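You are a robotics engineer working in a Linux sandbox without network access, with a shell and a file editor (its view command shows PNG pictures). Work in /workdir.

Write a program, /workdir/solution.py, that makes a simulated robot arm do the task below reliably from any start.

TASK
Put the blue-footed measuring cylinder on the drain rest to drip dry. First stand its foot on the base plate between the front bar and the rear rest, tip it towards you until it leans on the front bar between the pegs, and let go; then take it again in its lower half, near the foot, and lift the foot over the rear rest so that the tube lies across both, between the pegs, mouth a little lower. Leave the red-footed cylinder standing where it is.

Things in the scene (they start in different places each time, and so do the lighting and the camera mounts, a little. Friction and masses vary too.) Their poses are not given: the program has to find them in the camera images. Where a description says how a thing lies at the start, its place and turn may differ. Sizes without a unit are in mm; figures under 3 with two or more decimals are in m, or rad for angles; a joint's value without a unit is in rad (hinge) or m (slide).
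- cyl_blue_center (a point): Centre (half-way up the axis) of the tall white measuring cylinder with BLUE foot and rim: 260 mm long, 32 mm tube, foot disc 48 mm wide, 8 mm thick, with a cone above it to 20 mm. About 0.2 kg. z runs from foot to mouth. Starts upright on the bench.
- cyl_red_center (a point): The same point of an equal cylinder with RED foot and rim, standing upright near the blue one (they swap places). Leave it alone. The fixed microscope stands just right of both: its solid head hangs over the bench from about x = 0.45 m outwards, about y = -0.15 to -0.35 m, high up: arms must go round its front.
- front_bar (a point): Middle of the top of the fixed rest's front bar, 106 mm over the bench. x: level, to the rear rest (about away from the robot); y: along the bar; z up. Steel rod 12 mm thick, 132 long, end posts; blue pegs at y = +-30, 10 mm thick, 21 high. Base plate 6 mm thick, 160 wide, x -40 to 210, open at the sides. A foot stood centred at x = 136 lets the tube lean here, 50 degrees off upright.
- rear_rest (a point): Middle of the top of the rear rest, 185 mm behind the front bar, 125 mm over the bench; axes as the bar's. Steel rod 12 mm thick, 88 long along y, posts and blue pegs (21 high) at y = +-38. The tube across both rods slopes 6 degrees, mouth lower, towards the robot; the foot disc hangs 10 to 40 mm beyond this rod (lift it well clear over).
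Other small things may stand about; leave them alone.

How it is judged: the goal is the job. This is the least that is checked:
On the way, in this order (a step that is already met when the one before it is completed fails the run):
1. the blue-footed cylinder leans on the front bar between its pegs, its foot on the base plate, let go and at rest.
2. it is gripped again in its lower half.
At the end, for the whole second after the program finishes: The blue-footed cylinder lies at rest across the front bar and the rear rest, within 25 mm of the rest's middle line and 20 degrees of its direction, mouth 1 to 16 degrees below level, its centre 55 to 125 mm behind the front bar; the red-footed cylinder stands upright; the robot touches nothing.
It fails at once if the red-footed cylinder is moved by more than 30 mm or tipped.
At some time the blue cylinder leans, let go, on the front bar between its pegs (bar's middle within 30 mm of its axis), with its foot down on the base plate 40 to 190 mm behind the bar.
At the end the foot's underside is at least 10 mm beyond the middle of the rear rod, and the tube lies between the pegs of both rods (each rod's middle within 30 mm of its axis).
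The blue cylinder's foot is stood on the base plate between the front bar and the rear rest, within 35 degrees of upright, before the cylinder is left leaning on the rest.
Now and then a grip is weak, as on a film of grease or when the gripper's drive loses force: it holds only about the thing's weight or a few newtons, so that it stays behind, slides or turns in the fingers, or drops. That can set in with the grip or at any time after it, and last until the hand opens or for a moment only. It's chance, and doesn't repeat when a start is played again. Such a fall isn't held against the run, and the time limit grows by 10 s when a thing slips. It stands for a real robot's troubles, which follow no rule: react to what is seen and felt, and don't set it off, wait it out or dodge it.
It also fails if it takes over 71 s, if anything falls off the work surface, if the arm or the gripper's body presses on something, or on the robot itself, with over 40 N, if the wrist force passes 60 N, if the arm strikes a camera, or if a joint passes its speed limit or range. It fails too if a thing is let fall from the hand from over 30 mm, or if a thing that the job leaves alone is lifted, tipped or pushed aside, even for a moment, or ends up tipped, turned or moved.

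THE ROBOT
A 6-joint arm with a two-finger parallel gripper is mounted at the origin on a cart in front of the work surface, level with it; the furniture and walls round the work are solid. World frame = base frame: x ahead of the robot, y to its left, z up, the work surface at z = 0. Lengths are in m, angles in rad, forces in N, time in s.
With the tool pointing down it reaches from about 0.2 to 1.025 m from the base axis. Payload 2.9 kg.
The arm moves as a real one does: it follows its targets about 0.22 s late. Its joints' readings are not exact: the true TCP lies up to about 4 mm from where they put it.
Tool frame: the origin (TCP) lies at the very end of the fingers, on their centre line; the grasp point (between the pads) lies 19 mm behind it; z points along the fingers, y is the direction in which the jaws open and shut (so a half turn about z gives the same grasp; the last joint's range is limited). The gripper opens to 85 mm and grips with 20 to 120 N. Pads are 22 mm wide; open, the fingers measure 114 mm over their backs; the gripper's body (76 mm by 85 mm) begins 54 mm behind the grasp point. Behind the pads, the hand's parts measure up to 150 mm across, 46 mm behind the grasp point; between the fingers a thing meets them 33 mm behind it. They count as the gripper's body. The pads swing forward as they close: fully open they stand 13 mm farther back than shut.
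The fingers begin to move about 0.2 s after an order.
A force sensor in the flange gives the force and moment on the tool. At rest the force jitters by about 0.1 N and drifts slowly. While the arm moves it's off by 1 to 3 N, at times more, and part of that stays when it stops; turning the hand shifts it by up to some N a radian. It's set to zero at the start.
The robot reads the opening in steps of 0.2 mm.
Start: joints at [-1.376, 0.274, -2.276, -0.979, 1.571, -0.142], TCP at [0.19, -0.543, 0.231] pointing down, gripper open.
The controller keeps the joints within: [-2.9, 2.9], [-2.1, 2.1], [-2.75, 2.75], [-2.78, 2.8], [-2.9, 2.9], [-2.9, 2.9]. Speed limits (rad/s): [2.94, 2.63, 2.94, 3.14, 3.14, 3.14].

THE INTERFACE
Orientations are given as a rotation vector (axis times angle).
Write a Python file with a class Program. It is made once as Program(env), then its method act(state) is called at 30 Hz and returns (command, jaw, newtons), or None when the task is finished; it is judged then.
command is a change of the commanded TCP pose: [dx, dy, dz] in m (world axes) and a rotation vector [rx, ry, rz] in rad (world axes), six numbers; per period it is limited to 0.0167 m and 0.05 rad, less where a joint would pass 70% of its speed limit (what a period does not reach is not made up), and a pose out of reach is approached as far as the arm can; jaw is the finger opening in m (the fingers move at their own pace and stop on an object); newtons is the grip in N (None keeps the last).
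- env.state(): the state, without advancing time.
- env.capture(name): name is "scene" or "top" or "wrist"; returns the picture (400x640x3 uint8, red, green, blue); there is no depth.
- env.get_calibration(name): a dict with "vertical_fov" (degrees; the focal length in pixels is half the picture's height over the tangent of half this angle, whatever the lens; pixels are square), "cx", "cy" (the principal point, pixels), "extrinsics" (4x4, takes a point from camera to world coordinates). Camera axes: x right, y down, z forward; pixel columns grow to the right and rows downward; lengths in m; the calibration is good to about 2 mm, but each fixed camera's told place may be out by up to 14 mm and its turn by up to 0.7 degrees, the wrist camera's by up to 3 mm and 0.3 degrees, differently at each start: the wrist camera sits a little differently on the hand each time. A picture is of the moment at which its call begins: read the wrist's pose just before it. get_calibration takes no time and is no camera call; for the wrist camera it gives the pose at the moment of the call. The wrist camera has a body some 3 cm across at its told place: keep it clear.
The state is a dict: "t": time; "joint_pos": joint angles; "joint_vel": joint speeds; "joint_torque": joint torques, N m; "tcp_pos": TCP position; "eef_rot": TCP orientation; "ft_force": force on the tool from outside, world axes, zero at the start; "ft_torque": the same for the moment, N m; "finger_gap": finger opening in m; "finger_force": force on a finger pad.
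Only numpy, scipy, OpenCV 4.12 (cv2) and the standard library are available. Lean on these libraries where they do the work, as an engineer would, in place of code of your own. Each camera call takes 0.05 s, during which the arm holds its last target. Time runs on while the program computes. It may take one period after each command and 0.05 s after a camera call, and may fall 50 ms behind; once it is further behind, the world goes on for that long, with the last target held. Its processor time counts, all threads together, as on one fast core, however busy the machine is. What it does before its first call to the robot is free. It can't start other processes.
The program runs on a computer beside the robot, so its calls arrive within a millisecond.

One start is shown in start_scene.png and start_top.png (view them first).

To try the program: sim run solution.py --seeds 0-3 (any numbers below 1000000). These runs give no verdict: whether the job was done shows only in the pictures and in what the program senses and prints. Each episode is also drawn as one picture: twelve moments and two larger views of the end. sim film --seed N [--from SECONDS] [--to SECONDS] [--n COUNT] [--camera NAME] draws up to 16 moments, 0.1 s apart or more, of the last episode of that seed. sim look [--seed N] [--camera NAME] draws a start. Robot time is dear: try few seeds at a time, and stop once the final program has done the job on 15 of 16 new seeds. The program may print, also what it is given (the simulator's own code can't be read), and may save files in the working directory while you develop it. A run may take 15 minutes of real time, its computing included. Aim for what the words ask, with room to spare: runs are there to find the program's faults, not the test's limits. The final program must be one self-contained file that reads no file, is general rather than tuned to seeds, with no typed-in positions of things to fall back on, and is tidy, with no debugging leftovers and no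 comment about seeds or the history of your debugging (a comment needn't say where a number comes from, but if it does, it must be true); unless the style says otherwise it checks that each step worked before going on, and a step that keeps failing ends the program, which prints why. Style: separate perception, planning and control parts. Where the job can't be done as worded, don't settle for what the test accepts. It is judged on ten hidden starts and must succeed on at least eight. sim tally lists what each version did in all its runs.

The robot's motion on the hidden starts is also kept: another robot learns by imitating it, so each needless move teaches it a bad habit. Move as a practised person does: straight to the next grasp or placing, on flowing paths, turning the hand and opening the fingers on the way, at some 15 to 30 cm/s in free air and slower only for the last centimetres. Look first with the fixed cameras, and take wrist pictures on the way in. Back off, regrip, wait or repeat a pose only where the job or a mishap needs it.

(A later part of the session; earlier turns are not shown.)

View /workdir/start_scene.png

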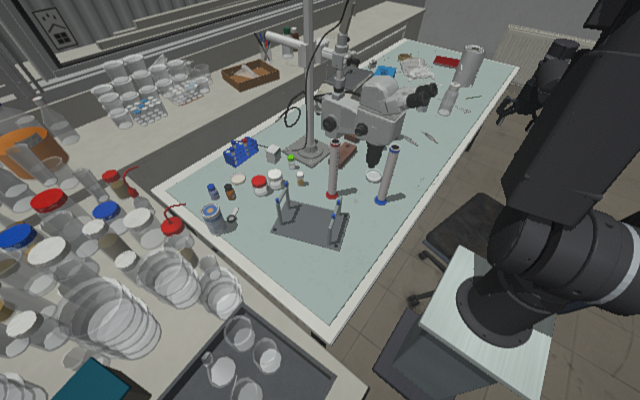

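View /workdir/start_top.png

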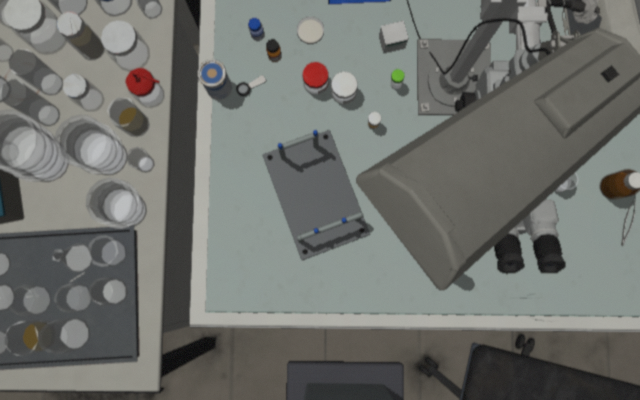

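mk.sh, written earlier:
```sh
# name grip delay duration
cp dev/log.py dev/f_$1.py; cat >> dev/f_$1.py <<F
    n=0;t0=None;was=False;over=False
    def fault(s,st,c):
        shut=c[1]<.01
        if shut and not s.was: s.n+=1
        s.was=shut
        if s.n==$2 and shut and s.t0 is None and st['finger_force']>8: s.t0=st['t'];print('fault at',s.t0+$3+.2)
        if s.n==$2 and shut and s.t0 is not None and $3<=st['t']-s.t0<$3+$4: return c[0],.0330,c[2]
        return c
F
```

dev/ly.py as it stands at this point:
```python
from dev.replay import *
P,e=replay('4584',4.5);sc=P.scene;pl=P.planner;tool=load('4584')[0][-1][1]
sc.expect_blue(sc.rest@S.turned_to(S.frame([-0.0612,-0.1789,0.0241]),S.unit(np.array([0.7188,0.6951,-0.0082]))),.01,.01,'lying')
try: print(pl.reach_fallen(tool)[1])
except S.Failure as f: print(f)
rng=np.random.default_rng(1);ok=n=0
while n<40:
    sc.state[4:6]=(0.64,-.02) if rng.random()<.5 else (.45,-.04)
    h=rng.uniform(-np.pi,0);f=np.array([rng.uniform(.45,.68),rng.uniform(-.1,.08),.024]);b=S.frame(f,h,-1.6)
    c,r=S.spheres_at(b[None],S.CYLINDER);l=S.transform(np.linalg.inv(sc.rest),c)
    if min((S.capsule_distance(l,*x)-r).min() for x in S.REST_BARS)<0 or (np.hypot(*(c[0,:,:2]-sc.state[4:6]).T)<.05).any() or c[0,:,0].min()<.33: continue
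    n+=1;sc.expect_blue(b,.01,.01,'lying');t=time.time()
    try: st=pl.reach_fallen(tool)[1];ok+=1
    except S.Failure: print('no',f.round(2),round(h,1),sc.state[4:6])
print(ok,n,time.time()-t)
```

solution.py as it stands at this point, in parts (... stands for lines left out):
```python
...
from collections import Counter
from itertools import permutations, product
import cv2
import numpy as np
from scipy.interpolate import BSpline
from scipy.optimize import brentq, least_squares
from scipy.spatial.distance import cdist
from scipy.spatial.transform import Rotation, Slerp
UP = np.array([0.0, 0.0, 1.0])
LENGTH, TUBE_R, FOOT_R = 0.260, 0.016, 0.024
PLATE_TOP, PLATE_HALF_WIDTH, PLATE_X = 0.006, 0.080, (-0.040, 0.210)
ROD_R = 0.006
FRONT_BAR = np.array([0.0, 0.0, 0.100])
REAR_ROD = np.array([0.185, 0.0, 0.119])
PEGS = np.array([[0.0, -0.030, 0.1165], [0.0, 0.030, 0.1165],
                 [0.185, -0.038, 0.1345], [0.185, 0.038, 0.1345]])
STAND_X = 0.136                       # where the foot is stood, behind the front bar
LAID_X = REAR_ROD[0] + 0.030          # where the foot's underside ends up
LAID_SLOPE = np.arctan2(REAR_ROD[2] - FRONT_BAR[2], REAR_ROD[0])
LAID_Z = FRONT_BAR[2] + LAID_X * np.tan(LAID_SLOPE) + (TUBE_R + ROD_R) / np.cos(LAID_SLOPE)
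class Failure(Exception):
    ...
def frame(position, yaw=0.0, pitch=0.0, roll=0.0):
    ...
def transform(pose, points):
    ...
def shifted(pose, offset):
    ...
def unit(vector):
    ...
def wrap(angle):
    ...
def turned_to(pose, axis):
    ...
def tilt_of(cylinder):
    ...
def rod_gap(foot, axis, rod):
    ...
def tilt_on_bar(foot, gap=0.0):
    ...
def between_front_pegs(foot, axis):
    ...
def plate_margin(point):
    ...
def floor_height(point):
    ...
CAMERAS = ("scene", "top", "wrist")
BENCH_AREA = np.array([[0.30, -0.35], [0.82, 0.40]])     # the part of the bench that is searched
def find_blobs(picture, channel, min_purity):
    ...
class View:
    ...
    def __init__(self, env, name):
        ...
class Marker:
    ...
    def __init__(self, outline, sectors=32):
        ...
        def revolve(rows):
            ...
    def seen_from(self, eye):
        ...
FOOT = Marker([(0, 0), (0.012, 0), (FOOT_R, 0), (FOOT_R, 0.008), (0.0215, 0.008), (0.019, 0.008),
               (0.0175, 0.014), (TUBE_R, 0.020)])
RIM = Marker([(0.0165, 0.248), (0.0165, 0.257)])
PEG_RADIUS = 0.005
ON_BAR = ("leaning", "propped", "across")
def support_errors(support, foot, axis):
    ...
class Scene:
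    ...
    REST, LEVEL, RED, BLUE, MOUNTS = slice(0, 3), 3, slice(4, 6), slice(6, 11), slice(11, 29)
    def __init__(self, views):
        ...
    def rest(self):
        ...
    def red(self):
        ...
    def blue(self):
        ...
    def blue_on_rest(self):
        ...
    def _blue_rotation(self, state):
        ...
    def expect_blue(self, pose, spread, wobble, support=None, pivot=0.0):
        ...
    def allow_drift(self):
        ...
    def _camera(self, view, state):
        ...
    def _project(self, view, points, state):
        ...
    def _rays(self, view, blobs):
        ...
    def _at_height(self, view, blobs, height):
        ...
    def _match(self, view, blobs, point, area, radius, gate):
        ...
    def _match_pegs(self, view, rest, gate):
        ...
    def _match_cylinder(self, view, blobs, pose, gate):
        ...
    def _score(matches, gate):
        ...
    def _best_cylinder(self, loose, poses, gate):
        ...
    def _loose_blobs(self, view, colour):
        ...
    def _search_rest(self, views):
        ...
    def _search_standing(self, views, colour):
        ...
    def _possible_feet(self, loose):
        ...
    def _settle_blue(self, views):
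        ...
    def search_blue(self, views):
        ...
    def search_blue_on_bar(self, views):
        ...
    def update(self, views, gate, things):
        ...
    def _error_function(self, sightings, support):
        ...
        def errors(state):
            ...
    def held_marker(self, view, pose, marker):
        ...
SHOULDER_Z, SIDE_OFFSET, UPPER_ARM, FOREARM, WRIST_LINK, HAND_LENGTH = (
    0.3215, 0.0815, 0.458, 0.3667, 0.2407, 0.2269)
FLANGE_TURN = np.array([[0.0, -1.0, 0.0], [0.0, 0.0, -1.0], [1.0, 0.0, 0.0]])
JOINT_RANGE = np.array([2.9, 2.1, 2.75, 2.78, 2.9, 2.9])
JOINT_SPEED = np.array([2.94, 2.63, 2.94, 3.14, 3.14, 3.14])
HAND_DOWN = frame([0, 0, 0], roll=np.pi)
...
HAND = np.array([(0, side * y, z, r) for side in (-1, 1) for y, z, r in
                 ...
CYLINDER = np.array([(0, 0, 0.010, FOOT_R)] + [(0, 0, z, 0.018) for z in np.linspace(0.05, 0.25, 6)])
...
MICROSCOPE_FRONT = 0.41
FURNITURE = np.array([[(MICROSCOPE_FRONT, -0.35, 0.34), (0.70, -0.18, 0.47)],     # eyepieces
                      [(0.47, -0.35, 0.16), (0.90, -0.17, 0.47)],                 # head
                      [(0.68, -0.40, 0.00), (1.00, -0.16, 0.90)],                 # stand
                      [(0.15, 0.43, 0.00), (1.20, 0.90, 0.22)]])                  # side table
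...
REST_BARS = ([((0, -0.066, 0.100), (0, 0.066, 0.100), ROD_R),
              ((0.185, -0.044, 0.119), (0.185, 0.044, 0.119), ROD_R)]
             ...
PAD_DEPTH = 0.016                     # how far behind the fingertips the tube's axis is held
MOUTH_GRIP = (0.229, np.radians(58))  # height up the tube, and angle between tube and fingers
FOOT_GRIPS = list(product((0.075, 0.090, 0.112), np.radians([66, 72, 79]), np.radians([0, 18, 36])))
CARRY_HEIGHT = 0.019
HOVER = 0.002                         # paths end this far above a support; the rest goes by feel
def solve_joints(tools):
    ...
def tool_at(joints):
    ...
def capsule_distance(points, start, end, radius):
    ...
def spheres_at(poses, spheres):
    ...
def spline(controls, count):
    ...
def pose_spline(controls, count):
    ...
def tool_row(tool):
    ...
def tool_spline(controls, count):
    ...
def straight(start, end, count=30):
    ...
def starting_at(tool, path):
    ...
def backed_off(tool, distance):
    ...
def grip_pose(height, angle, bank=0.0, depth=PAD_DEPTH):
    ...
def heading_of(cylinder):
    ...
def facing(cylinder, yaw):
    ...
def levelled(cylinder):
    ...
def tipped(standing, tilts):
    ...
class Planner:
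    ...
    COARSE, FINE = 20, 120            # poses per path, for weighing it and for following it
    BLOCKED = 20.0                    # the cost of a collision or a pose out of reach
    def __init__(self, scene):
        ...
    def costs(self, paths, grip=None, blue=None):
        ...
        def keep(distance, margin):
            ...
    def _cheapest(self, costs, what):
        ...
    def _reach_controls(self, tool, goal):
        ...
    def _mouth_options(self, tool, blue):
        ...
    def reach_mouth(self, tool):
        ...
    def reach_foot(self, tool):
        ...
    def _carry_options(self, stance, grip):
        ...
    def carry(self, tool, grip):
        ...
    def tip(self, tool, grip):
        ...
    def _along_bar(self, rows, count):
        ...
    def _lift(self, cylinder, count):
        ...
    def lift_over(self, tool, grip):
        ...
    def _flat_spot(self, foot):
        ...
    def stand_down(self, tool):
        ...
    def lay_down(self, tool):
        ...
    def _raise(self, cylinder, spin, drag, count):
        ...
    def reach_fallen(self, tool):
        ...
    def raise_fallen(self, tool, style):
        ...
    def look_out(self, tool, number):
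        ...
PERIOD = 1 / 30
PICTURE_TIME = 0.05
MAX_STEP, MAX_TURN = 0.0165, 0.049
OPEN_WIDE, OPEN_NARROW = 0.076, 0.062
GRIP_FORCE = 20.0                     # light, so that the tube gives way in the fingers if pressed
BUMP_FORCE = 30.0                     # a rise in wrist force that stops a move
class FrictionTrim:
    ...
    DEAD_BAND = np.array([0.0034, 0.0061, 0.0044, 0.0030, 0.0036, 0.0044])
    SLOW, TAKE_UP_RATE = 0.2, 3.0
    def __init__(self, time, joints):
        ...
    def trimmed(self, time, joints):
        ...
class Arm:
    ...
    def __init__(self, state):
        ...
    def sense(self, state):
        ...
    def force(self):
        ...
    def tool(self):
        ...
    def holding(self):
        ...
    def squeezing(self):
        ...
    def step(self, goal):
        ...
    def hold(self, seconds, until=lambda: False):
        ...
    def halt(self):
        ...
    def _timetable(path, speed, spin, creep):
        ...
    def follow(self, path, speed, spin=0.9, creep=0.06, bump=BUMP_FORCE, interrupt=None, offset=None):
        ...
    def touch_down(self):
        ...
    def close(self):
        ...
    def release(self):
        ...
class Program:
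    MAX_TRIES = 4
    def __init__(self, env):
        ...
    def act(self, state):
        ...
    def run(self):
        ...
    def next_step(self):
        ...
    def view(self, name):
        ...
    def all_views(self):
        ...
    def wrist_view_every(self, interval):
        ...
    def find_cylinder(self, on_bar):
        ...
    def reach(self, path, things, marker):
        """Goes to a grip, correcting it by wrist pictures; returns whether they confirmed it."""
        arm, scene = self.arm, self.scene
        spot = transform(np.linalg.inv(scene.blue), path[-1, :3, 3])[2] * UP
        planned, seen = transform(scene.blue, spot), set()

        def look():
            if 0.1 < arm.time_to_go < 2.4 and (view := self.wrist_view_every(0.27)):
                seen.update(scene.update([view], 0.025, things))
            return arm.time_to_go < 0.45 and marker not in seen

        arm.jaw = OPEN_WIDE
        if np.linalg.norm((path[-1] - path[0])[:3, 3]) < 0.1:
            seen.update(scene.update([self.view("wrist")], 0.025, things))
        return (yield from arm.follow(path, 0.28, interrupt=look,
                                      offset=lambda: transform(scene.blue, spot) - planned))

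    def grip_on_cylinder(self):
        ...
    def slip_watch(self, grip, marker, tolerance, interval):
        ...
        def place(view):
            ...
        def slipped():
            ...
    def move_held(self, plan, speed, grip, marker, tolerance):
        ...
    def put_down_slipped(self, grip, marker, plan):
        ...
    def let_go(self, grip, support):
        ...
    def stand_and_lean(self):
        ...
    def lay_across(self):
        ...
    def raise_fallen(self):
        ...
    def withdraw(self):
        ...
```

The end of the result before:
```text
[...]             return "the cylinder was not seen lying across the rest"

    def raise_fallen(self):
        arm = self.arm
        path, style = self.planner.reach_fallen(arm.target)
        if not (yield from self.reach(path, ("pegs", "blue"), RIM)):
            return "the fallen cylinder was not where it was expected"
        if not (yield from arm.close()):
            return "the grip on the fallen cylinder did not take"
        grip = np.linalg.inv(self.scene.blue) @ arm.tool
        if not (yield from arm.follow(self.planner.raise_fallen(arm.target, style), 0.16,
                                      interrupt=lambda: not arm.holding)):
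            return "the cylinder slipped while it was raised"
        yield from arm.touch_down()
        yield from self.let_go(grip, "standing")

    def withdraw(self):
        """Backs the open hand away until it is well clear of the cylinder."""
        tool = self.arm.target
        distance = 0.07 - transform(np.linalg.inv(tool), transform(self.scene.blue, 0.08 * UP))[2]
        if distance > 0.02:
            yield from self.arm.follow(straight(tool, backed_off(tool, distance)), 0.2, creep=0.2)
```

```bash
cd /workdir; python3 - <<'E'
s=open('solution.py').read()
def rep(a,b):
    global s
    assert s.count(a)==1,a
    s=s.replace(a,b)
rep('''        """Goes to a grip, correcting it by wrist pictures; returns whether they confirmed it."""''',
'''        """Goes to a grip, correcting it by wrist pictures; stops short if they do not show the marker."""''')
rep('''        planned, seen = transform(scene.blue, spot), set()
''','''        planned = transform(scene.blue, spot)
        regrip = np.linalg.norm((path[-1] - path[0])[:3, 3]) < 0.1      # it has only just been seen
        seen = {marker} if regrip else set()
''')
rep('''        if np.linalg.norm((path[-1] - path[0])[:3, 3]) < 0.1:
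            seen.update(scene.update([self.view("wrist")], 0.025, things))
''','')
open('solution.py','w').write(s)
E
sed -i "s/tool=load('4584')\[0\]\[-1\]\[1\]/tool=[x[1] for x in load('4584')[0] if x[0]['t']>10.9][0]/" dev/ly.py; python3 -m dev.ly | sed -n '1p;$p'
python3 - <<'E'
from dev.replay import *
import glob
for f in sorted(glob.glob('d/r*.pk')):
    i=f[3:7];e=REnv(load(i)[1][:2]);V=[S.View(e,'scene'),S.View(e,'top')];sc=S.Scene(V);o=[]
    for v in V:
        ar=lambda ms,c:[int(v.blobs[c][np.hypot(*(v.blobs[c][:,:2]-m[0]).T).argmin(),2]) for _,m in ms]
        o+=[ar(sc._match_pegs(v,sc.rest,.01),'blue'),ar(sc._match_cylinder(v,v.blobs['blue'],sc.blue,.01),'blue'),ar(sc._match_cylinder(v,v.blobs['red'],sc.red,.01),'red')]
    print(i,sc.state[[0,1,2,4,5,6,7]].round(2),*o)
E
```

```text
(np.float64(3.0543261909900767), 0.16)
18 40 0.38176417350769043
0405 [ 0.5   0.19  0.61  0.67 -0.04  0.58 -0.07] [17, 15, 14, 20] [56, 17] [45, 10] [18, 20, 22, 22] [] []
2989 [ 0.5   0.19  0.37  0.46 -0.03  0.58 -0.  ] [15, 16, 13, 14] [58, 13] [59, 11] [21, 21, 17, 19] [140] [124]
3473 [ 0.49  0.18  0.47  0.68 -0.07  0.58 -0.04] [15, 16, 15, 17] [59, 18] [47, 14] [16, 15, 12, 15] [] []
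3611 [ 0.5   0.22  0.43  0.43 -0.    0.7   0.1 ] [14, 15, 18, 21] [69, 21] [67, 20] [17, 15, 15, 14] [122] []
3701 [ 0.48  0.23  0.63  0.49 -0.01  0.58 -0.1 ] [18, 19, 16, 19] [56, 17] [70, 17] [21, 21, 20, 26] [] [125]
3806 [ 0.51  0.18  0.58  0.67 -0.07  0.53 -0.06] [15, 15, 15, 20] [61, 20] [51, 11] [17, 17, 16, 15] [133] []
4584 [ 0.5   0.21  0.43  0.64 -0.01  0.44 -0.11] [16, 18, 14, 17] [68, 19] [55, 17] [19, 20, 18, 16] [143] [128]
4669 [ 0.52  0.14  0.39  0.43 -0.04  0.55 -0.1 ] [11, 16, 13, 15] [55, 15] [57, 12] [18, 19, 16, 16] [] []
4692 [ 0.48  0.21  0.58  0.68 -0.02  0.52  0.05] [11, 14, 11, 16] [63, 12] [52, 15] [15, 17, 16, 25] [116] [137]
4982 [ 0.49  0.21  0.36  0.68 -0.01  0.47  0.06] [17, 22, 17, 17] [79, 25] [55, 17] [17, 18, 16, 18] [] []
5095 [ 0.47  0.19  0.37  0.47  0.02  0.62 -0.09] [16, 21, 15, 18] [58, 20] [65, 15] [19, 15, 16, 18] [] [104]
5607 [ 0.47  0.22  0.4   0.49 -0.01  0.6   0.03] [16, 19, 14, 17] [63, 12] [59] [17, 17, 16, 15] [134] [111]
5831 [ 0.46  0.19  0.36  0.65 -0.06  0.45 -0.02] [17, 21, 16, 19] [68, 22] [53, 15] [21, 22, 22, 21] [147] []
6656 [ 0.47  0.17  0.53  0.44 -0.07  0.72 -0.11] [15, 19, 14, 17] [50, 18] [63, 15] [16, 17, 17, 15] [] [113]
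6668 [ 0.49  0.22  0.42  0.42 -0.05  0.59 -0.11] [15, 19, 13, 18] [54, 15] [64, 13] [21, 20, 21, 21] [] [130]
7380 [ 0.46  0.09  0.35  0.53 -0.07  0.63 -0.13] [16, 18, 13, 16] [50, 18] [55, 15] [18, 18, 18, 18] [] [122]
```

```bash
cd /workdir && wc -l solution.py && grep -n "DEBUG\|print(" solution.py; awk 'length>110' solution.py | wc -l; python3 -m pyflakes solution.py 2>&1 | head; sed -n 1,520p solution.py
```

```bash
cd /workdir && sed -n 520,900p solution.py
```

```bash
cd /workdir && sed -n 900,1300p solution.py; cat dev/log.py dev/mk.sh dev/f_t.py
```

```text
1231 solution.py
1025:            print(f"Giving up: {failure}.")
1039:                print(f"At {self.arm.time:.1f} s {trouble}; looking at the cylinder again.")
3
"""Lays the blue-footed measuring cylinder on the drain rest.

The cylinder is gripped below its mouth, carried in from the side, stood on the base plate,
tipped on to the front bar and let go. It is then gripped near its foot, and the foot is
lifted over the rear rod.

Perception (Scene) fits the rest, both cylinders and the cameras' mounting errors to coloured
markers. Planning turns that estimate into tool paths. Control (Arm) follows them. Program
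runs the steps and checks each one.

Poses are 4x4 matrices. A cylinder's frame lies in the underside of its foot, with z towards
the mouth. The rest's frame lies on the bench below the middle of the front bar.
"""
from collections import Counter
from itertools import permutations, product

import cv2
import numpy as np
from scipy.interpolate import BSpline
from scipy.optimize import brentq, least_squares
from scipy.spatial.distance import cdist
from scipy.spatial.transform import Rotation, Slerp

UP = np.array([0.0, 0.0, 1.0])

LENGTH, TUBE_R, FOOT_R = 0.260, 0.016, 0.024
PLATE_TOP, PLATE_HALF_WIDTH, PLATE_X = 0.006, 0.080, (-0.040, 0.210)
ROD_R = 0.006
FRONT_BAR = np.array([0.0, 0.0, 0.100])
REAR_ROD = np.array([0.185, 0.0, 0.119])
PEGS = np.array([[0.0, -0.030, 0.1165], [0.0, 0.030, 0.1165],
                 [0.185, -0.038, 0.1345], [0.185, 0.038, 0.1345]])
STAND_X = 0.136                       # where the foot is stood, behind the front bar
LAID_X = REAR_ROD[0] + 0.030          # where the foot's underside ends up
LAID_SLOPE = np.arctan2(REAR_ROD[2] - FRONT_BAR[2], REAR_ROD[0])
LAID_Z = FRONT_BAR[2] + LAID_X * np.tan(LAID_SLOPE) + (TUBE_R + ROD_R) / np.cos(LAID_SLOPE)


class Failure(Exception):
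    """The job cannot be finished; the message says why."""


# ------------------------------------------------------------------------------ geometry

def frame(position, yaw=0.0, pitch=0.0, roll=0.0):
    """Pose, or array of poses, from a position and turns about z, y and x."""
    position = np.asarray(position, float)
    angles = np.stack(np.broadcast_arrays(yaw, pitch, roll, position[..., 0])[:3], -1)
    pose = np.zeros(angles.shape[:-1] + (4, 4))
    pose[..., :3, :3] = Rotation.from_euler("ZYX", angles).as_matrix()
    pose[..., :3, 3] = position
    pose[..., 3, 3] = 1.0
    return pose


def transform(pose, points):
    return np.asarray(points) @ np.swapaxes(pose[..., :3, :3], -1, -2) + pose[..., :3, 3]


def shifted(pose, offset):
    return frame(offset) @ pose


def unit(vector):
    return vector / np.linalg.norm(vector, axis=-1, keepdims=True)


def wrap(angle):
    return (angle + np.pi) % (2 * np.pi) - np.pi


def turned_to(pose, axis):
    """The pose turned about its origin, the shortest way, until its z lies along axis."""
    result = pose.copy()
    result[:3, :3] = Rotation.align_vectors([axis], [pose[:3, 2]])[0].as_matrix() @ pose[:3, :3]
    return result


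def tilt_of(cylinder):
    return np.arccos(np.clip(cylinder[2, 2], -1.0, 1.0))


def rod_gap(foot, axis, rod):
    """Air between the tube and a rod that runs along y; all in the rest's frame."""
    normal = unit(np.array([axis[2], 0.0, -axis[0]]))
    return (foot - rod) @ normal - TUBE_R - ROD_R


def tilt_on_bar(foot, gap=0.0):
    """The tilt at which the tube passes the front bar with a gap; foot is in the rest's frame."""
    run, rise = foot[..., 0] - FRONT_BAR[0], FRONT_BAR[2] - foot[..., 2]
    return np.arctan2(run, rise) - np.arcsin((TUBE_R + ROD_R + gap) / np.hypot(run, rise))


def between_front_pegs(foot, axis):
    """Whether, seen from above, the tube runs from a foot behind the bar out between its pegs."""
    return foot[0] > 0.04 and axis[0] < -0.3 and abs(foot[1] - foot[0] * axis[1] / axis[0]) < 0.025


def plate_margin(point):
    """How far a point in the rest's frame lies inside the plate's outline."""
    return min(point[0] - PLATE_X[0], PLATE_X[1] - point[0], PLATE_HALF_WIDTH - abs(point[1]))


def floor_height(point):
    return PLATE_TOP if plate_margin(point) > 0 else 0.0


# ---------------------------------------------------------------------------- perception

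CAMERAS = ("scene", "top", "wrist")
BENCH_AREA = np.array([[0.30, -0.35], [0.82, 0.40]])     # the part of the bench that is searched


def find_blobs(picture, channel, min_purity):
    """Rows of (column, row, area) of the patches in which one colour channel dominates."""
    planes = list(cv2.split(picture))
    own = planes.pop(channel)
    excess = cv2.subtract(own, cv2.max(*planes))
    mask = (excess > cv2.convertScaleAbs(own, alpha=min_purity)) & (excess > 14)
    _, _, stats, centres = cv2.connectedComponentsWithStats(mask.view(np.uint8))
    blobs = np.c_[centres, stats[:, cv2.CC_STAT_AREA]][1:]
    return blobs[blobs[:, 2] >= 4]


class View:
    """One picture, reduced to its blue and red blobs, with the camera's told pose."""

    def __init__(self, env, name):
        calibration = env.get_calibration(name)
        picture = env.capture(name)
        self.camera = CAMERAS.index(name)
        self.pose = np.array(calibration["extrinsics"])
        self.focal = picture.shape[0] / 2 / np.tan(np.radians(calibration["vertical_fov"]) / 2)
        self.centre = np.array([calibration["cx"], calibration["cy"]])
        self.blobs = {"blue": find_blobs(picture, 2, 0.25), "red": find_blobs(picture, 0, 0.42)}


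class Marker:
    """A coloured part of a cylinder: a surface of revolution with a (radius, height) outline."""

    def __init__(self, outline, sectors=32):
        outline = np.array(outline)
        middle, edge = (outline[1:] + outline[:-1]) / 2, np.diff(outline, axis=0)
        angle = (np.arange(sectors) + 0.5) * 2 * np.pi / sectors
        ring = np.c_[np.cos(angle), np.sin(angle), np.zeros(sectors)]

        def revolve(rows):
            return (rows[:, :1, None] * ring + rows[:, 1:, None] * UP).reshape(-1, 3)

        self.points = revolve(middle)
        self.facets = revolve(edge[:, ::-1] * [1, -1] * middle[:, :1] * 2 * np.pi / sectors)
        self.radius = outline[:, 0].max()
        self.height = outline[:, 1].mean()

    def seen_from(self, eye):
        """Centre and apparent area of the part that the tube does not hide from an eye."""
        sight = unit(eye - self.points)
        area = np.maximum((self.facets * sight).sum(1), 0.0)
        run = -(self.points * sight)[:, :2].sum(1) / ((sight[:, :2] ** 2).sum(1) + 1e-9)
        nearest = self.points + run[:, None] * sight
        area[(run > 0) & (np.hypot(*nearest[:, :2].T) < TUBE_R) & (nearest[:, 2] > 0.008)] = 0.0
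        area += 1e-12
        return area @ self.points / area.sum(), area.sum()


FOOT = Marker([(0, 0), (0.012, 0), (FOOT_R, 0), (FOOT_R, 0.008), (0.0215, 0.008), (0.019, 0.008),
               (0.0175, 0.014), (TUBE_R, 0.020)])
RIM = Marker([(0.0165, 0.248), (0.0165, 0.257)])
PEG_RADIUS = 0.005


ON_BAR = ("leaning", "propped", "across")


def support_errors(support, foot, axis):
    """How far a cylinder, in the rest's frame, is from resting in the named way."""
    under_foot = foot[2] - FOOT_R * np.hypot(*axis[:2]) - floor_height(foot)
    if support == "standing":
        return [foot[2] - floor_height(foot), LENGTH * axis[0], LENGTH * axis[1]]
    if support == "leaning":
        return [under_foot, rod_gap(foot, axis, FRONT_BAR)]
    if support == "across":
        return [rod_gap(foot, axis, FRONT_BAR), rod_gap(foot, axis, REAR_ROD)]
    if support == "propped":          # on the front bar, with the foot caught against the rear rod
        return [rod_gap(foot, axis, FRONT_BAR)]
    if support == "lying":
        mouth = foot + LENGTH * axis
        return [under_foot, mouth[2] - TUBE_R - floor_height(mouth)]
    return []


class Scene:
    """Running least-squares estimate of the things' poses and the cameras' errors.

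    The state holds the rest (x, y, yaw), the bench's height as the arm reads it, the red
    cylinder (x, y), the blue one (foot, and two tilts away from self.blue_turn) and a shift
    and a turn for each camera.
    """

    REST, LEVEL, RED, BLUE, MOUNTS = slice(0, 3), 3, slice(4, 6), slice(6, 11), slice(11, 29)

    def __init__(self, views):
        fixed, wrist = [0.007] * 3 + [0.006] * 3, [0.0017] * 3 + [0.003] * 3
        self.state = np.zeros(29)
        self.cov = np.diag(np.square([0.05, 0.05, 0.2, 0.002] + [0.05] * 7 + 2 * fixed + wrist))
        self.blue_turn = np.eye(3)
        self.clutter = {}
        self.state[self.REST] = self._search_rest(views)
        self.state[self.RED] = self._search_standing(views, "red")[:2, 3]
        self.expect_blue(self._search_standing(views, "blue"), 0.03, 0.05, "standing")
        self.update(views, 0.030, ("pegs", "red", "blue"))
        for view in views:
            blobs = view.blobs["blue"]
            ends = self._project(view, transform(self.blue, [FOOT.height * UP, RIM.height * UP]), self.state)[0]
            self.clutter[view.camera, "blue"] = blobs[cdist(blobs[:, :2], ends).min(1) > 12]

    @property
    def rest(self):
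        x, y, yaw = self.state[self.REST]
        return frame([x, y, self.state[self.LEVEL]], yaw)

    @property
    def red(self):
        return frame([*self.state[self.RED], self.state[self.LEVEL]])

    @property
    def blue(self):
        pose = np.eye(4)
        pose[:3, :3] = self._blue_rotation(self.state)
        pose[:3, 3] = self.state[self.BLUE][:3]
        return pose

    @property
    def blue_on_rest(self):
        return np.linalg.inv(self.rest) @ self.blue

    def _blue_rotation(self, state):
        return self.blue_turn @ cv2.Rodrigues(np.r_[state[self.BLUE][3:], 0.0])[0]

    def expect_blue(self, pose, spread, wobble, support=None, pivot=0.0):
        """Starts the blue cylinder's estimate afresh from an expected pose.

        The point `pivot` up its axis may be off by `spread` along the cylinder's own axes, and
        the cylinder turned about that point by the angles `wobble` about its x and y.
        """
        self.support = support
        self.blue_turn = pose[:3, :3].copy()
        self.state[self.BLUE] = np.r_[pose[:3, 3], 0.0, 0.0]
        causes = np.eye(5)
        causes[:3] = self.blue_turn @ np.c_[np.eye(3), (0, pivot, 0), (-pivot, 0, 0)]
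        causes *= np.r_[np.broadcast_to(spread, 3), np.broadcast_to(wobble, 2)]
        self.cov[self.BLUE, :] = self.cov[:, self.BLUE] = 0.0
        self.cov[self.BLUE, self.BLUE] = causes @ causes.T

    def allow_drift(self):
        """The error of the arm's readings changes as it moves, so the rest seems to shift."""
        self.cov[[0, 1, self.LEVEL], [0, 1, self.LEVEL]] += 0.0004 ** 2

    # Camera model

    def _camera(self, view, state):
        error = state[self.MOUNTS].reshape(3, 6)[view.camera]
        told = view.pose[:3, :3]
        return told @ cv2.Rodrigues(error[3:])[0], view.pose[:3, 3] + told @ error[:3]

    def _project(self, view, points, state):
        rotation, eye = self._camera(view, state)
        local = (points - eye) @ rotation
        return view.centre + view.focal * local[..., :2] / local[..., 2:], local[..., 2]

    def _rays(self, view, blobs):
        rotation, eye = self._camera(view, self.state)
        return eye, unit(np.c_[(blobs[:, :2] - view.centre) / view.focal, np.ones(len(blobs))]
                         @ rotation.T)

    def _at_height(self, view, blobs, height):
        """Where the blobs' lines of sight cross a height over the searched part of the bench."""
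        eye, rays = self._rays(view, blobs)
        points = eye + rays * (height - eye[2]) / rays[:, 2:]
        return points[((points[:, :2] > BENCH_AREA[0]) & (points[:, :2] < BENCH_AREA[1])).all(1)]

    # Matching markers with blobs

    def _match(self, view, blobs, point, area, radius, gate):
        """The blob that fits an expected marker, as (pixel, spread in pixels, miss in m)."""
        pixel, depth = self._project(view, point, self.state)
        if depth < 0.05 or not len(blobs):
            return None
        scale = view.focal / depth
        slant = np.hypot(1.0, np.linalg.norm(pixel - view.centre) / view.focal)
        ratio = blobs[:, 2] / (area * scale ** 2 * slant)
        tolerance = 1.4 + 20.0 / blobs[:, 2]
        miss = np.linalg.norm(blobs[:, :2] - pixel, axis=1) / scale
        miss[(ratio > tolerance) | (ratio < 1 / tolerance)] = np.inf
        best = miss.argmin()
        if miss[best] > gate:
            return None
        spread = 0.5 + scale * (0.0004 + 0.5 * radius * min(abs(1 - ratio[best]), 0.5))
        return blobs[best, :2], spread, miss[best]

    def _match_pegs(self, view, rest, gate):
        eye = view.pose[:3, 3]
        for peg, point in zip(PEGS, transform(rest, PEGS)):
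            side_on = np.hypot(*unit(eye - point)[:2])
            area = np.pi * PEG_RADIUS ** 2 + 2 * PEG_RADIUS * 0.013 * side_on
            match = self._match(view, view.blobs["blue"], point, area, PEG_RADIUS, gate)
            if match:
                yield peg, match

    def _match_cylinder(self, view, blobs, pose, gate):
        eye = (self._camera(view, self.state)[1] - pose[:3, 3]) @ pose[:3, :3]
        for marker in (FOOT, RIM):
            centre, area = marker.seen_from(eye)
            match = self._match(view, blobs, transform(pose, centre), area, marker.radius, gate)
            if match:
                yield centre, match

    @staticmethod
    def _score(matches, gate):
        return sum(1.0 - 0.5 * match[2] / gate for _, match in matches)

    def _best_cylinder(self, loose, poses, gate):
        scores = [sum(self._score(self._match_cylinder(view, blobs, pose, gate), gate)
                      for view, blobs in loose) for pose in poses]
        return (poses[np.argmax(scores)], max(scores)) if scores else (None, 0.0)

    def _loose_blobs(self, view, colour):
        """The blobs of a colour that belong neither to pegs nor to the clutter seen at the start."""
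        blobs = view.blobs[colour]
        pegs, depth = self._project(view, transform(self.rest, PEGS), self.state)
        size = np.abs(depth) / view.focal
        is_peg = (cdist(blobs[:, :2], pegs) * size < 0.012) & (blobs[:, 2:] * size ** 2 < 3.5e-4)
        clutter = self.clutter.get((view.camera, colour), np.empty((0, 3)))
        is_clutter = (cdist(blobs[:, :2], clutter[:, :2]) < 4) & (blobs[:, 2:] < 1.4 * clutter[:, 2] + 10)
        return blobs[~is_peg.any(1) & ~is_clutter.any(1)]

    # Searching

    def _search_rest(self, views):
        best, best_score = None, 3.5
        for view, (right, left) in product(views, (PEGS[:2], PEGS[2:])):
            for a, b in permutations(self._at_height(view, view.blobs["blue"], right[2]), 2):
                yaw = np.arctan2(a[0] - b[0], b[1] - a[1])
                if abs(np.linalg.norm(a - b) - (left - right)[1]) > 0.012 or abs(yaw) > 1.3:
                    continue
                origin = (a + b) / 2 - transform(frame([0, 0, 0], yaw), (right + left) / 2)
                rest = frame(origin, yaw)
                score = sum(self._score(self._match_pegs(v, rest, 0.04), 0.04) for v in views)
                if score > best_score:
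                    best, best_score = np.r_[origin[:2], yaw], score
        if best is None:
            raise Failure("the drain rest's pegs were not found")
        return best

    def _search_standing(self, views, colour):
        loose = [(view, self._loose_blobs(view, colour)) for view in views]
        poses = [frame([*point[:2], 0.0]) for (view, blobs), marker in product(loose, (FOOT, RIM))
                 for point in self._at_height(view, blobs, marker.height)]
        into_rest = np.linalg.inv(self.rest)
        poses = [pose for pose in poses if plate_margin(transform(into_rest, pose[:3, 3])) < 0]
        pose, score = self._best_cylinder(loose, poses, 0.030)
        if score < 0.6:
            raise Failure(f"the {colour}-footed cylinder was not found")
        return pose

    def _possible_feet(self, loose):
        return [point for (view, blobs), height in product(loose, (0.008, 0.028, 0.085, 0.118, 0.145))
                for point in self._at_height(view, blobs[blobs[:, 2] > 25], height)]

    def _settle_blue(self, views):
        """Fits the expected blue cylinder to the views and works out what it rests on."""
        self.update(views, 0.020, ("blue",))
        foot, axis = self.blue_on_rest[:3, [3, 2]].T
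        limits = {"standing": 0.024, "lying": 0.012}
        if between_front_pegs(foot, axis):
            limits["across" if foot[0] > REAR_ROD[0] + 0.012 else "propped"] = 0.020
            if foot[2] < 0.040:
                limits = {"leaning": 0.015, "lying": 0.012}
        misfit = {name: np.abs(support_errors(name, foot, axis)).max() / limit
                  for name, limit in limits.items()}
        support = min(misfit, key=misfit.get)
        self.expect_blue(self.blue, 0.01, 0.1, support if misfit[support] < 1 else None, FOOT.height)
        return self.update(views, 0.020, ("blue",))

    def search_blue(self, views):
        """Looks for both ends of the blue cylinder, in any pose; returns whether it was found."""
        span = RIM.height - FOOT.height
        loose = [(view, self._loose_blobs(view, "blue")) for view in views]
        poses = []
        for foot, (view, blobs) in product(self._possible_feet(loose), loose):
            eye, rays = self._rays(view, blobs)
            along = rays @ (foot - eye)
            slack = span ** 2 - ((foot - eye) @ (foot - eye) - along ** 2)
            for side in (-1, 1):
                rims = eye + rays * (along + side * np.sqrt(np.maximum(slack, 0.0)))[:, None]
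                for rim in rims[(slack > -0.006) & (rims[:, 2] > -0.02) & (rims[:, 2] < 0.31)]:
                    axis = unit(rim - foot)
                    poses.append(turned_to(frame(foot - FOOT.height * axis), axis))
        pose, score = self._best_cylinder(loose, poses, 0.020)
        if score < 2.1:
            return False
        self.expect_blue(pose, 0.03, 0.15)
        return self._settle_blue(views) == {FOOT, RIM} and (self.support is not None or score > 3.1)

    def search_blue_on_bar(self, views):
        """Looks for the foot alone of a cylinder that is taken to lie between the front pegs."""
        loose = [(view, self._loose_blobs(view, "blue")) for view in views]
        feet = [transform(np.linalg.inv(self.rest), foot) for foot in self._possible_feet(loose)]
        poses = [self.rest @ frame(foot, np.arctan2(foot[1], foot[0]), -tilt_on_bar(foot))
                 @ frame(-FOOT.height * UP) for foot in feet if foot[0] > 0.05 and abs(foot[1]) < 0.07]
        pose, score = self._best_cylinder(loose, poses, 0.020)
        if score < 1.4:
            return False
        to_bar = np.linalg.norm(transform(self.rest, FRONT_BAR) - pose[:3, 3])
        self.expect_blue(pose, (0.002, 0.004, 0.03), 0.15, pivot=to_bar)
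        return FOOT in self._settle_blue(views) and self.support in ON_BAR

    # Fitting

    def update(self, views, gate, things):
        """Refines the estimate with new views; returns the blue cylinder's markers seen."""
        rest, poses = self.rest, {"red": self.red, "blue": self.blue}
        sightings = []
        for view, thing in product(views, things):
            matches = (self._match_pegs(view, rest, gate) if thing == "pegs" else
                       self._match_cylinder(view, self._loose_blobs(view, thing), poses[thing], gate))
            sightings += [(view, thing, point, *match[:2]) for point, match in matches]
        whiten = np.linalg.inv(np.linalg.cholesky(self.cov))
        while sightings:
            errors = self._error_function(sightings, self.support if "blue" in things else None)
            fit = least_squares(lambda x: np.r_[errors(x), whiten @ (x - self.state)], self.state,
                                x_scale=np.sqrt(np.diag(self.cov)), max_nfev=2)
            misses = np.linalg.norm(fit.fun[:2 * len(sightings)].reshape(-1, 2), axis=1)
            if misses.max() < 4.0:
                self.state, self.cov = fit.x, np.linalg.inv(fit.jac.T @ fit.jac)
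                break
            del sightings[misses.argmax()]
        return {FOOT if point[2] < LENGTH / 2 else RIM
                for _, thing, point, _, _ in sightings if thing == "blue"}

    def _error_function(self, sightings, support):
        """Maps a state to the sightings' and the support's errors, in standard deviations."""
        views, things, points, pixels, spreads = zip(*sightings)
        owner = [("pegs", "red", "blue").index(thing) for thing in things]
        points, pixels, spreads = np.array(points), np.array(pixels), np.array(spreads)[:, None]
        groups = {view: np.array([other is view for other in views]) for view in views}

        def errors(state):
            (x, y, yaw), level = state[self.REST], state[self.LEVEL]
            turns = np.array([cv2.Rodrigues(yaw * UP)[0], np.eye(3), self._blue_rotation(state)])
            origins = np.array([(x, y, level), (*state[self.RED], level), state[self.BLUE][:3]])
            world = np.einsum("nij,nj->ni", turns[owner], points) + origins[owner]
            projected = np.empty_like(pixels)
            for view, members in groups.items():
                projected[members] = self._project(view, world[members], state)[0]
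            gaps = support_errors(support, (origins[2] - origins[0]) @ turns[0], turns[2][:, 2] @ turns[0])
            return np.concatenate([((projected - pixels) / spreads).ravel(), np.array(gaps) / 0.001])

        return errors

    def held_marker(self, view, pose, marker):
        """Where a wrist view shows a held cylinder's marker, in m across the line of sight."""
        eye = (self._camera(view, self.state)[1] - pose[:3, 3]) @ pose[:3, :3]
        centre, area = marker.seen_from(eye)
        pixel, depth = self._project(view, transform(pose, centre), self.state)
        blobs = view.blobs["blue"]
        blobs = blobs[blobs[:, 2] > 0.3 * area * (view.focal / depth) ** 2]
        if not len(blobs):
            return None
        nearest = np.linalg.norm(blobs[:, :2] - pixel, axis=1).argmin()
        return (blobs[nearest, :2] - view.centre) * depth / view.focal


# ------------------------------------------------------------------------------ planning

SHOULDER_Z, SIDE_OFFSET, UPPER_ARM, FOREARM, WRIST_LINK, HAND_LENGTH = (
    0.3215, 0.0815, 0.458, 0.3667, 0.2407, 0.2269)
FLANGE_TURN = np.array([[0.0, -1.0, 0.0], [0.0, 0.0, -1.0], [1.0, 0.0, 0.0]])
JOINT_RANGE = np.array([2.9, 2.1, 2.75, 2.78, 2.9, 2.9])
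JOINT_SPEED = np.array([2.94, 2.63, 2.94, 3.14, 3.14, 3.14])
HAND_DOWN = frame([0, 0, 0], roll=np.pi)

# Spheres (x, y, z, radius) round the hand and its camera, in the tool frame.
HAND = np.array([(0, side * y, z, r) for side in (-1, 1) for y, z, r in
                 ((0.040, -0.020, 0.014), (0.046, -0.048, 0.020), (0.050, -0.072, 0.023))]
                + [(0, 0, -0.105, 0.045), (0, 0, -0.160, 0.048), (0, 0, -0.227, 0.048),
                   (0, 0, -0.275, 0.042), (0.0655, 0.004, -0.142, 0.020)])
CYLINDER = np.array([(0, 0, 0.010, FOOT_R)] + [(0, 0, z, 0.018) for z in np.linspace(0.05, 0.25, 6)])
# Boxes (low corner, high corner) round the fixed furniture.
MICROSCOPE_FRONT = 0.41
FURNITURE = np.array([[(MICROSCOPE_FRONT, -0.35, 0.34), (0.70, -0.18, 0.47)],     # eyepieces
                      [(0.47, -0.35, 0.16), (0.90, -0.17, 0.47)],                 # head
                      [(0.68, -0.40, 0.00), (1.00, -0.16, 0.90)],                 # stand
                      [(0.15, 0.43, 0.00), (1.20, 0.90, 0.22)]])                  # side table
# Capsules (end, end, radius) round the rest's rods, posts and pegs, in its frame.
REST_BARS = ([((0, -0.066, 0.100), (0, 0.066, 0.100), ROD_R),
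              ((0.185, -0.044, 0.119), (0.185, 0.044, 0.119), ROD_R)]
             + [((x, side * y, low), (x, side * y, high), ROD_R) for side in (-1, 1)
                for x, y, low, high in ((0, 0.060, 0, 0.100), (0, 0.030, 0.100, 0.121),
                                        (0.185, 0.038, 0, 0.140))])

PAD_DEPTH = 0.016                     # how far behind the fingertips the tube's axis is held
MOUTH_GRIP = (0.229, np.radians(58))  # height up the tube, and angle between tube and fingers
FOOT_GRIPS = list(product((0.075, 0.090, 0.112), np.radians([66, 72, 79]), np.radians([0, 18, 36])))
CARRY_HEIGHT = 0.019
HOVER = 0.002                         # paths end this far above a support; the rest goes by feel


def solve_joints(tools):
    """Joint angles for tool poses, the links' end points, and how far each is out of range."""
    wrist = tools[:, :3, 3] - HAND_LENGTH * tools[:, :3, 2]
    radius = np.maximum(np.hypot(wrist[:, 0], wrist[:, 1]), SIDE_OFFSET)
    q1 = np.arctan2(wrist[:, 1], wrist[:, 0]) - np.arcsin(SIDE_OFFSET / radius)
    ahead = np.c_[np.cos(q1), np.sin(q1), 0 * q1]
    left = np.cross(UP, ahead)
    turn = np.stack([ahead, left, np.broadcast_to(UP, ahead.shape)], 1) @ tools[:, :3, :3] @ FLANGE_TURN.T
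    slope = np.arctan2(turn[:, 2, 1], -turn[:, 0, 1])
    q5 = np.arccos(np.clip(turn[:, 1, 1], -1, 1))
    q6 = -np.arctan2(turn[:, 1, 2], turn[:, 1, 0])
```

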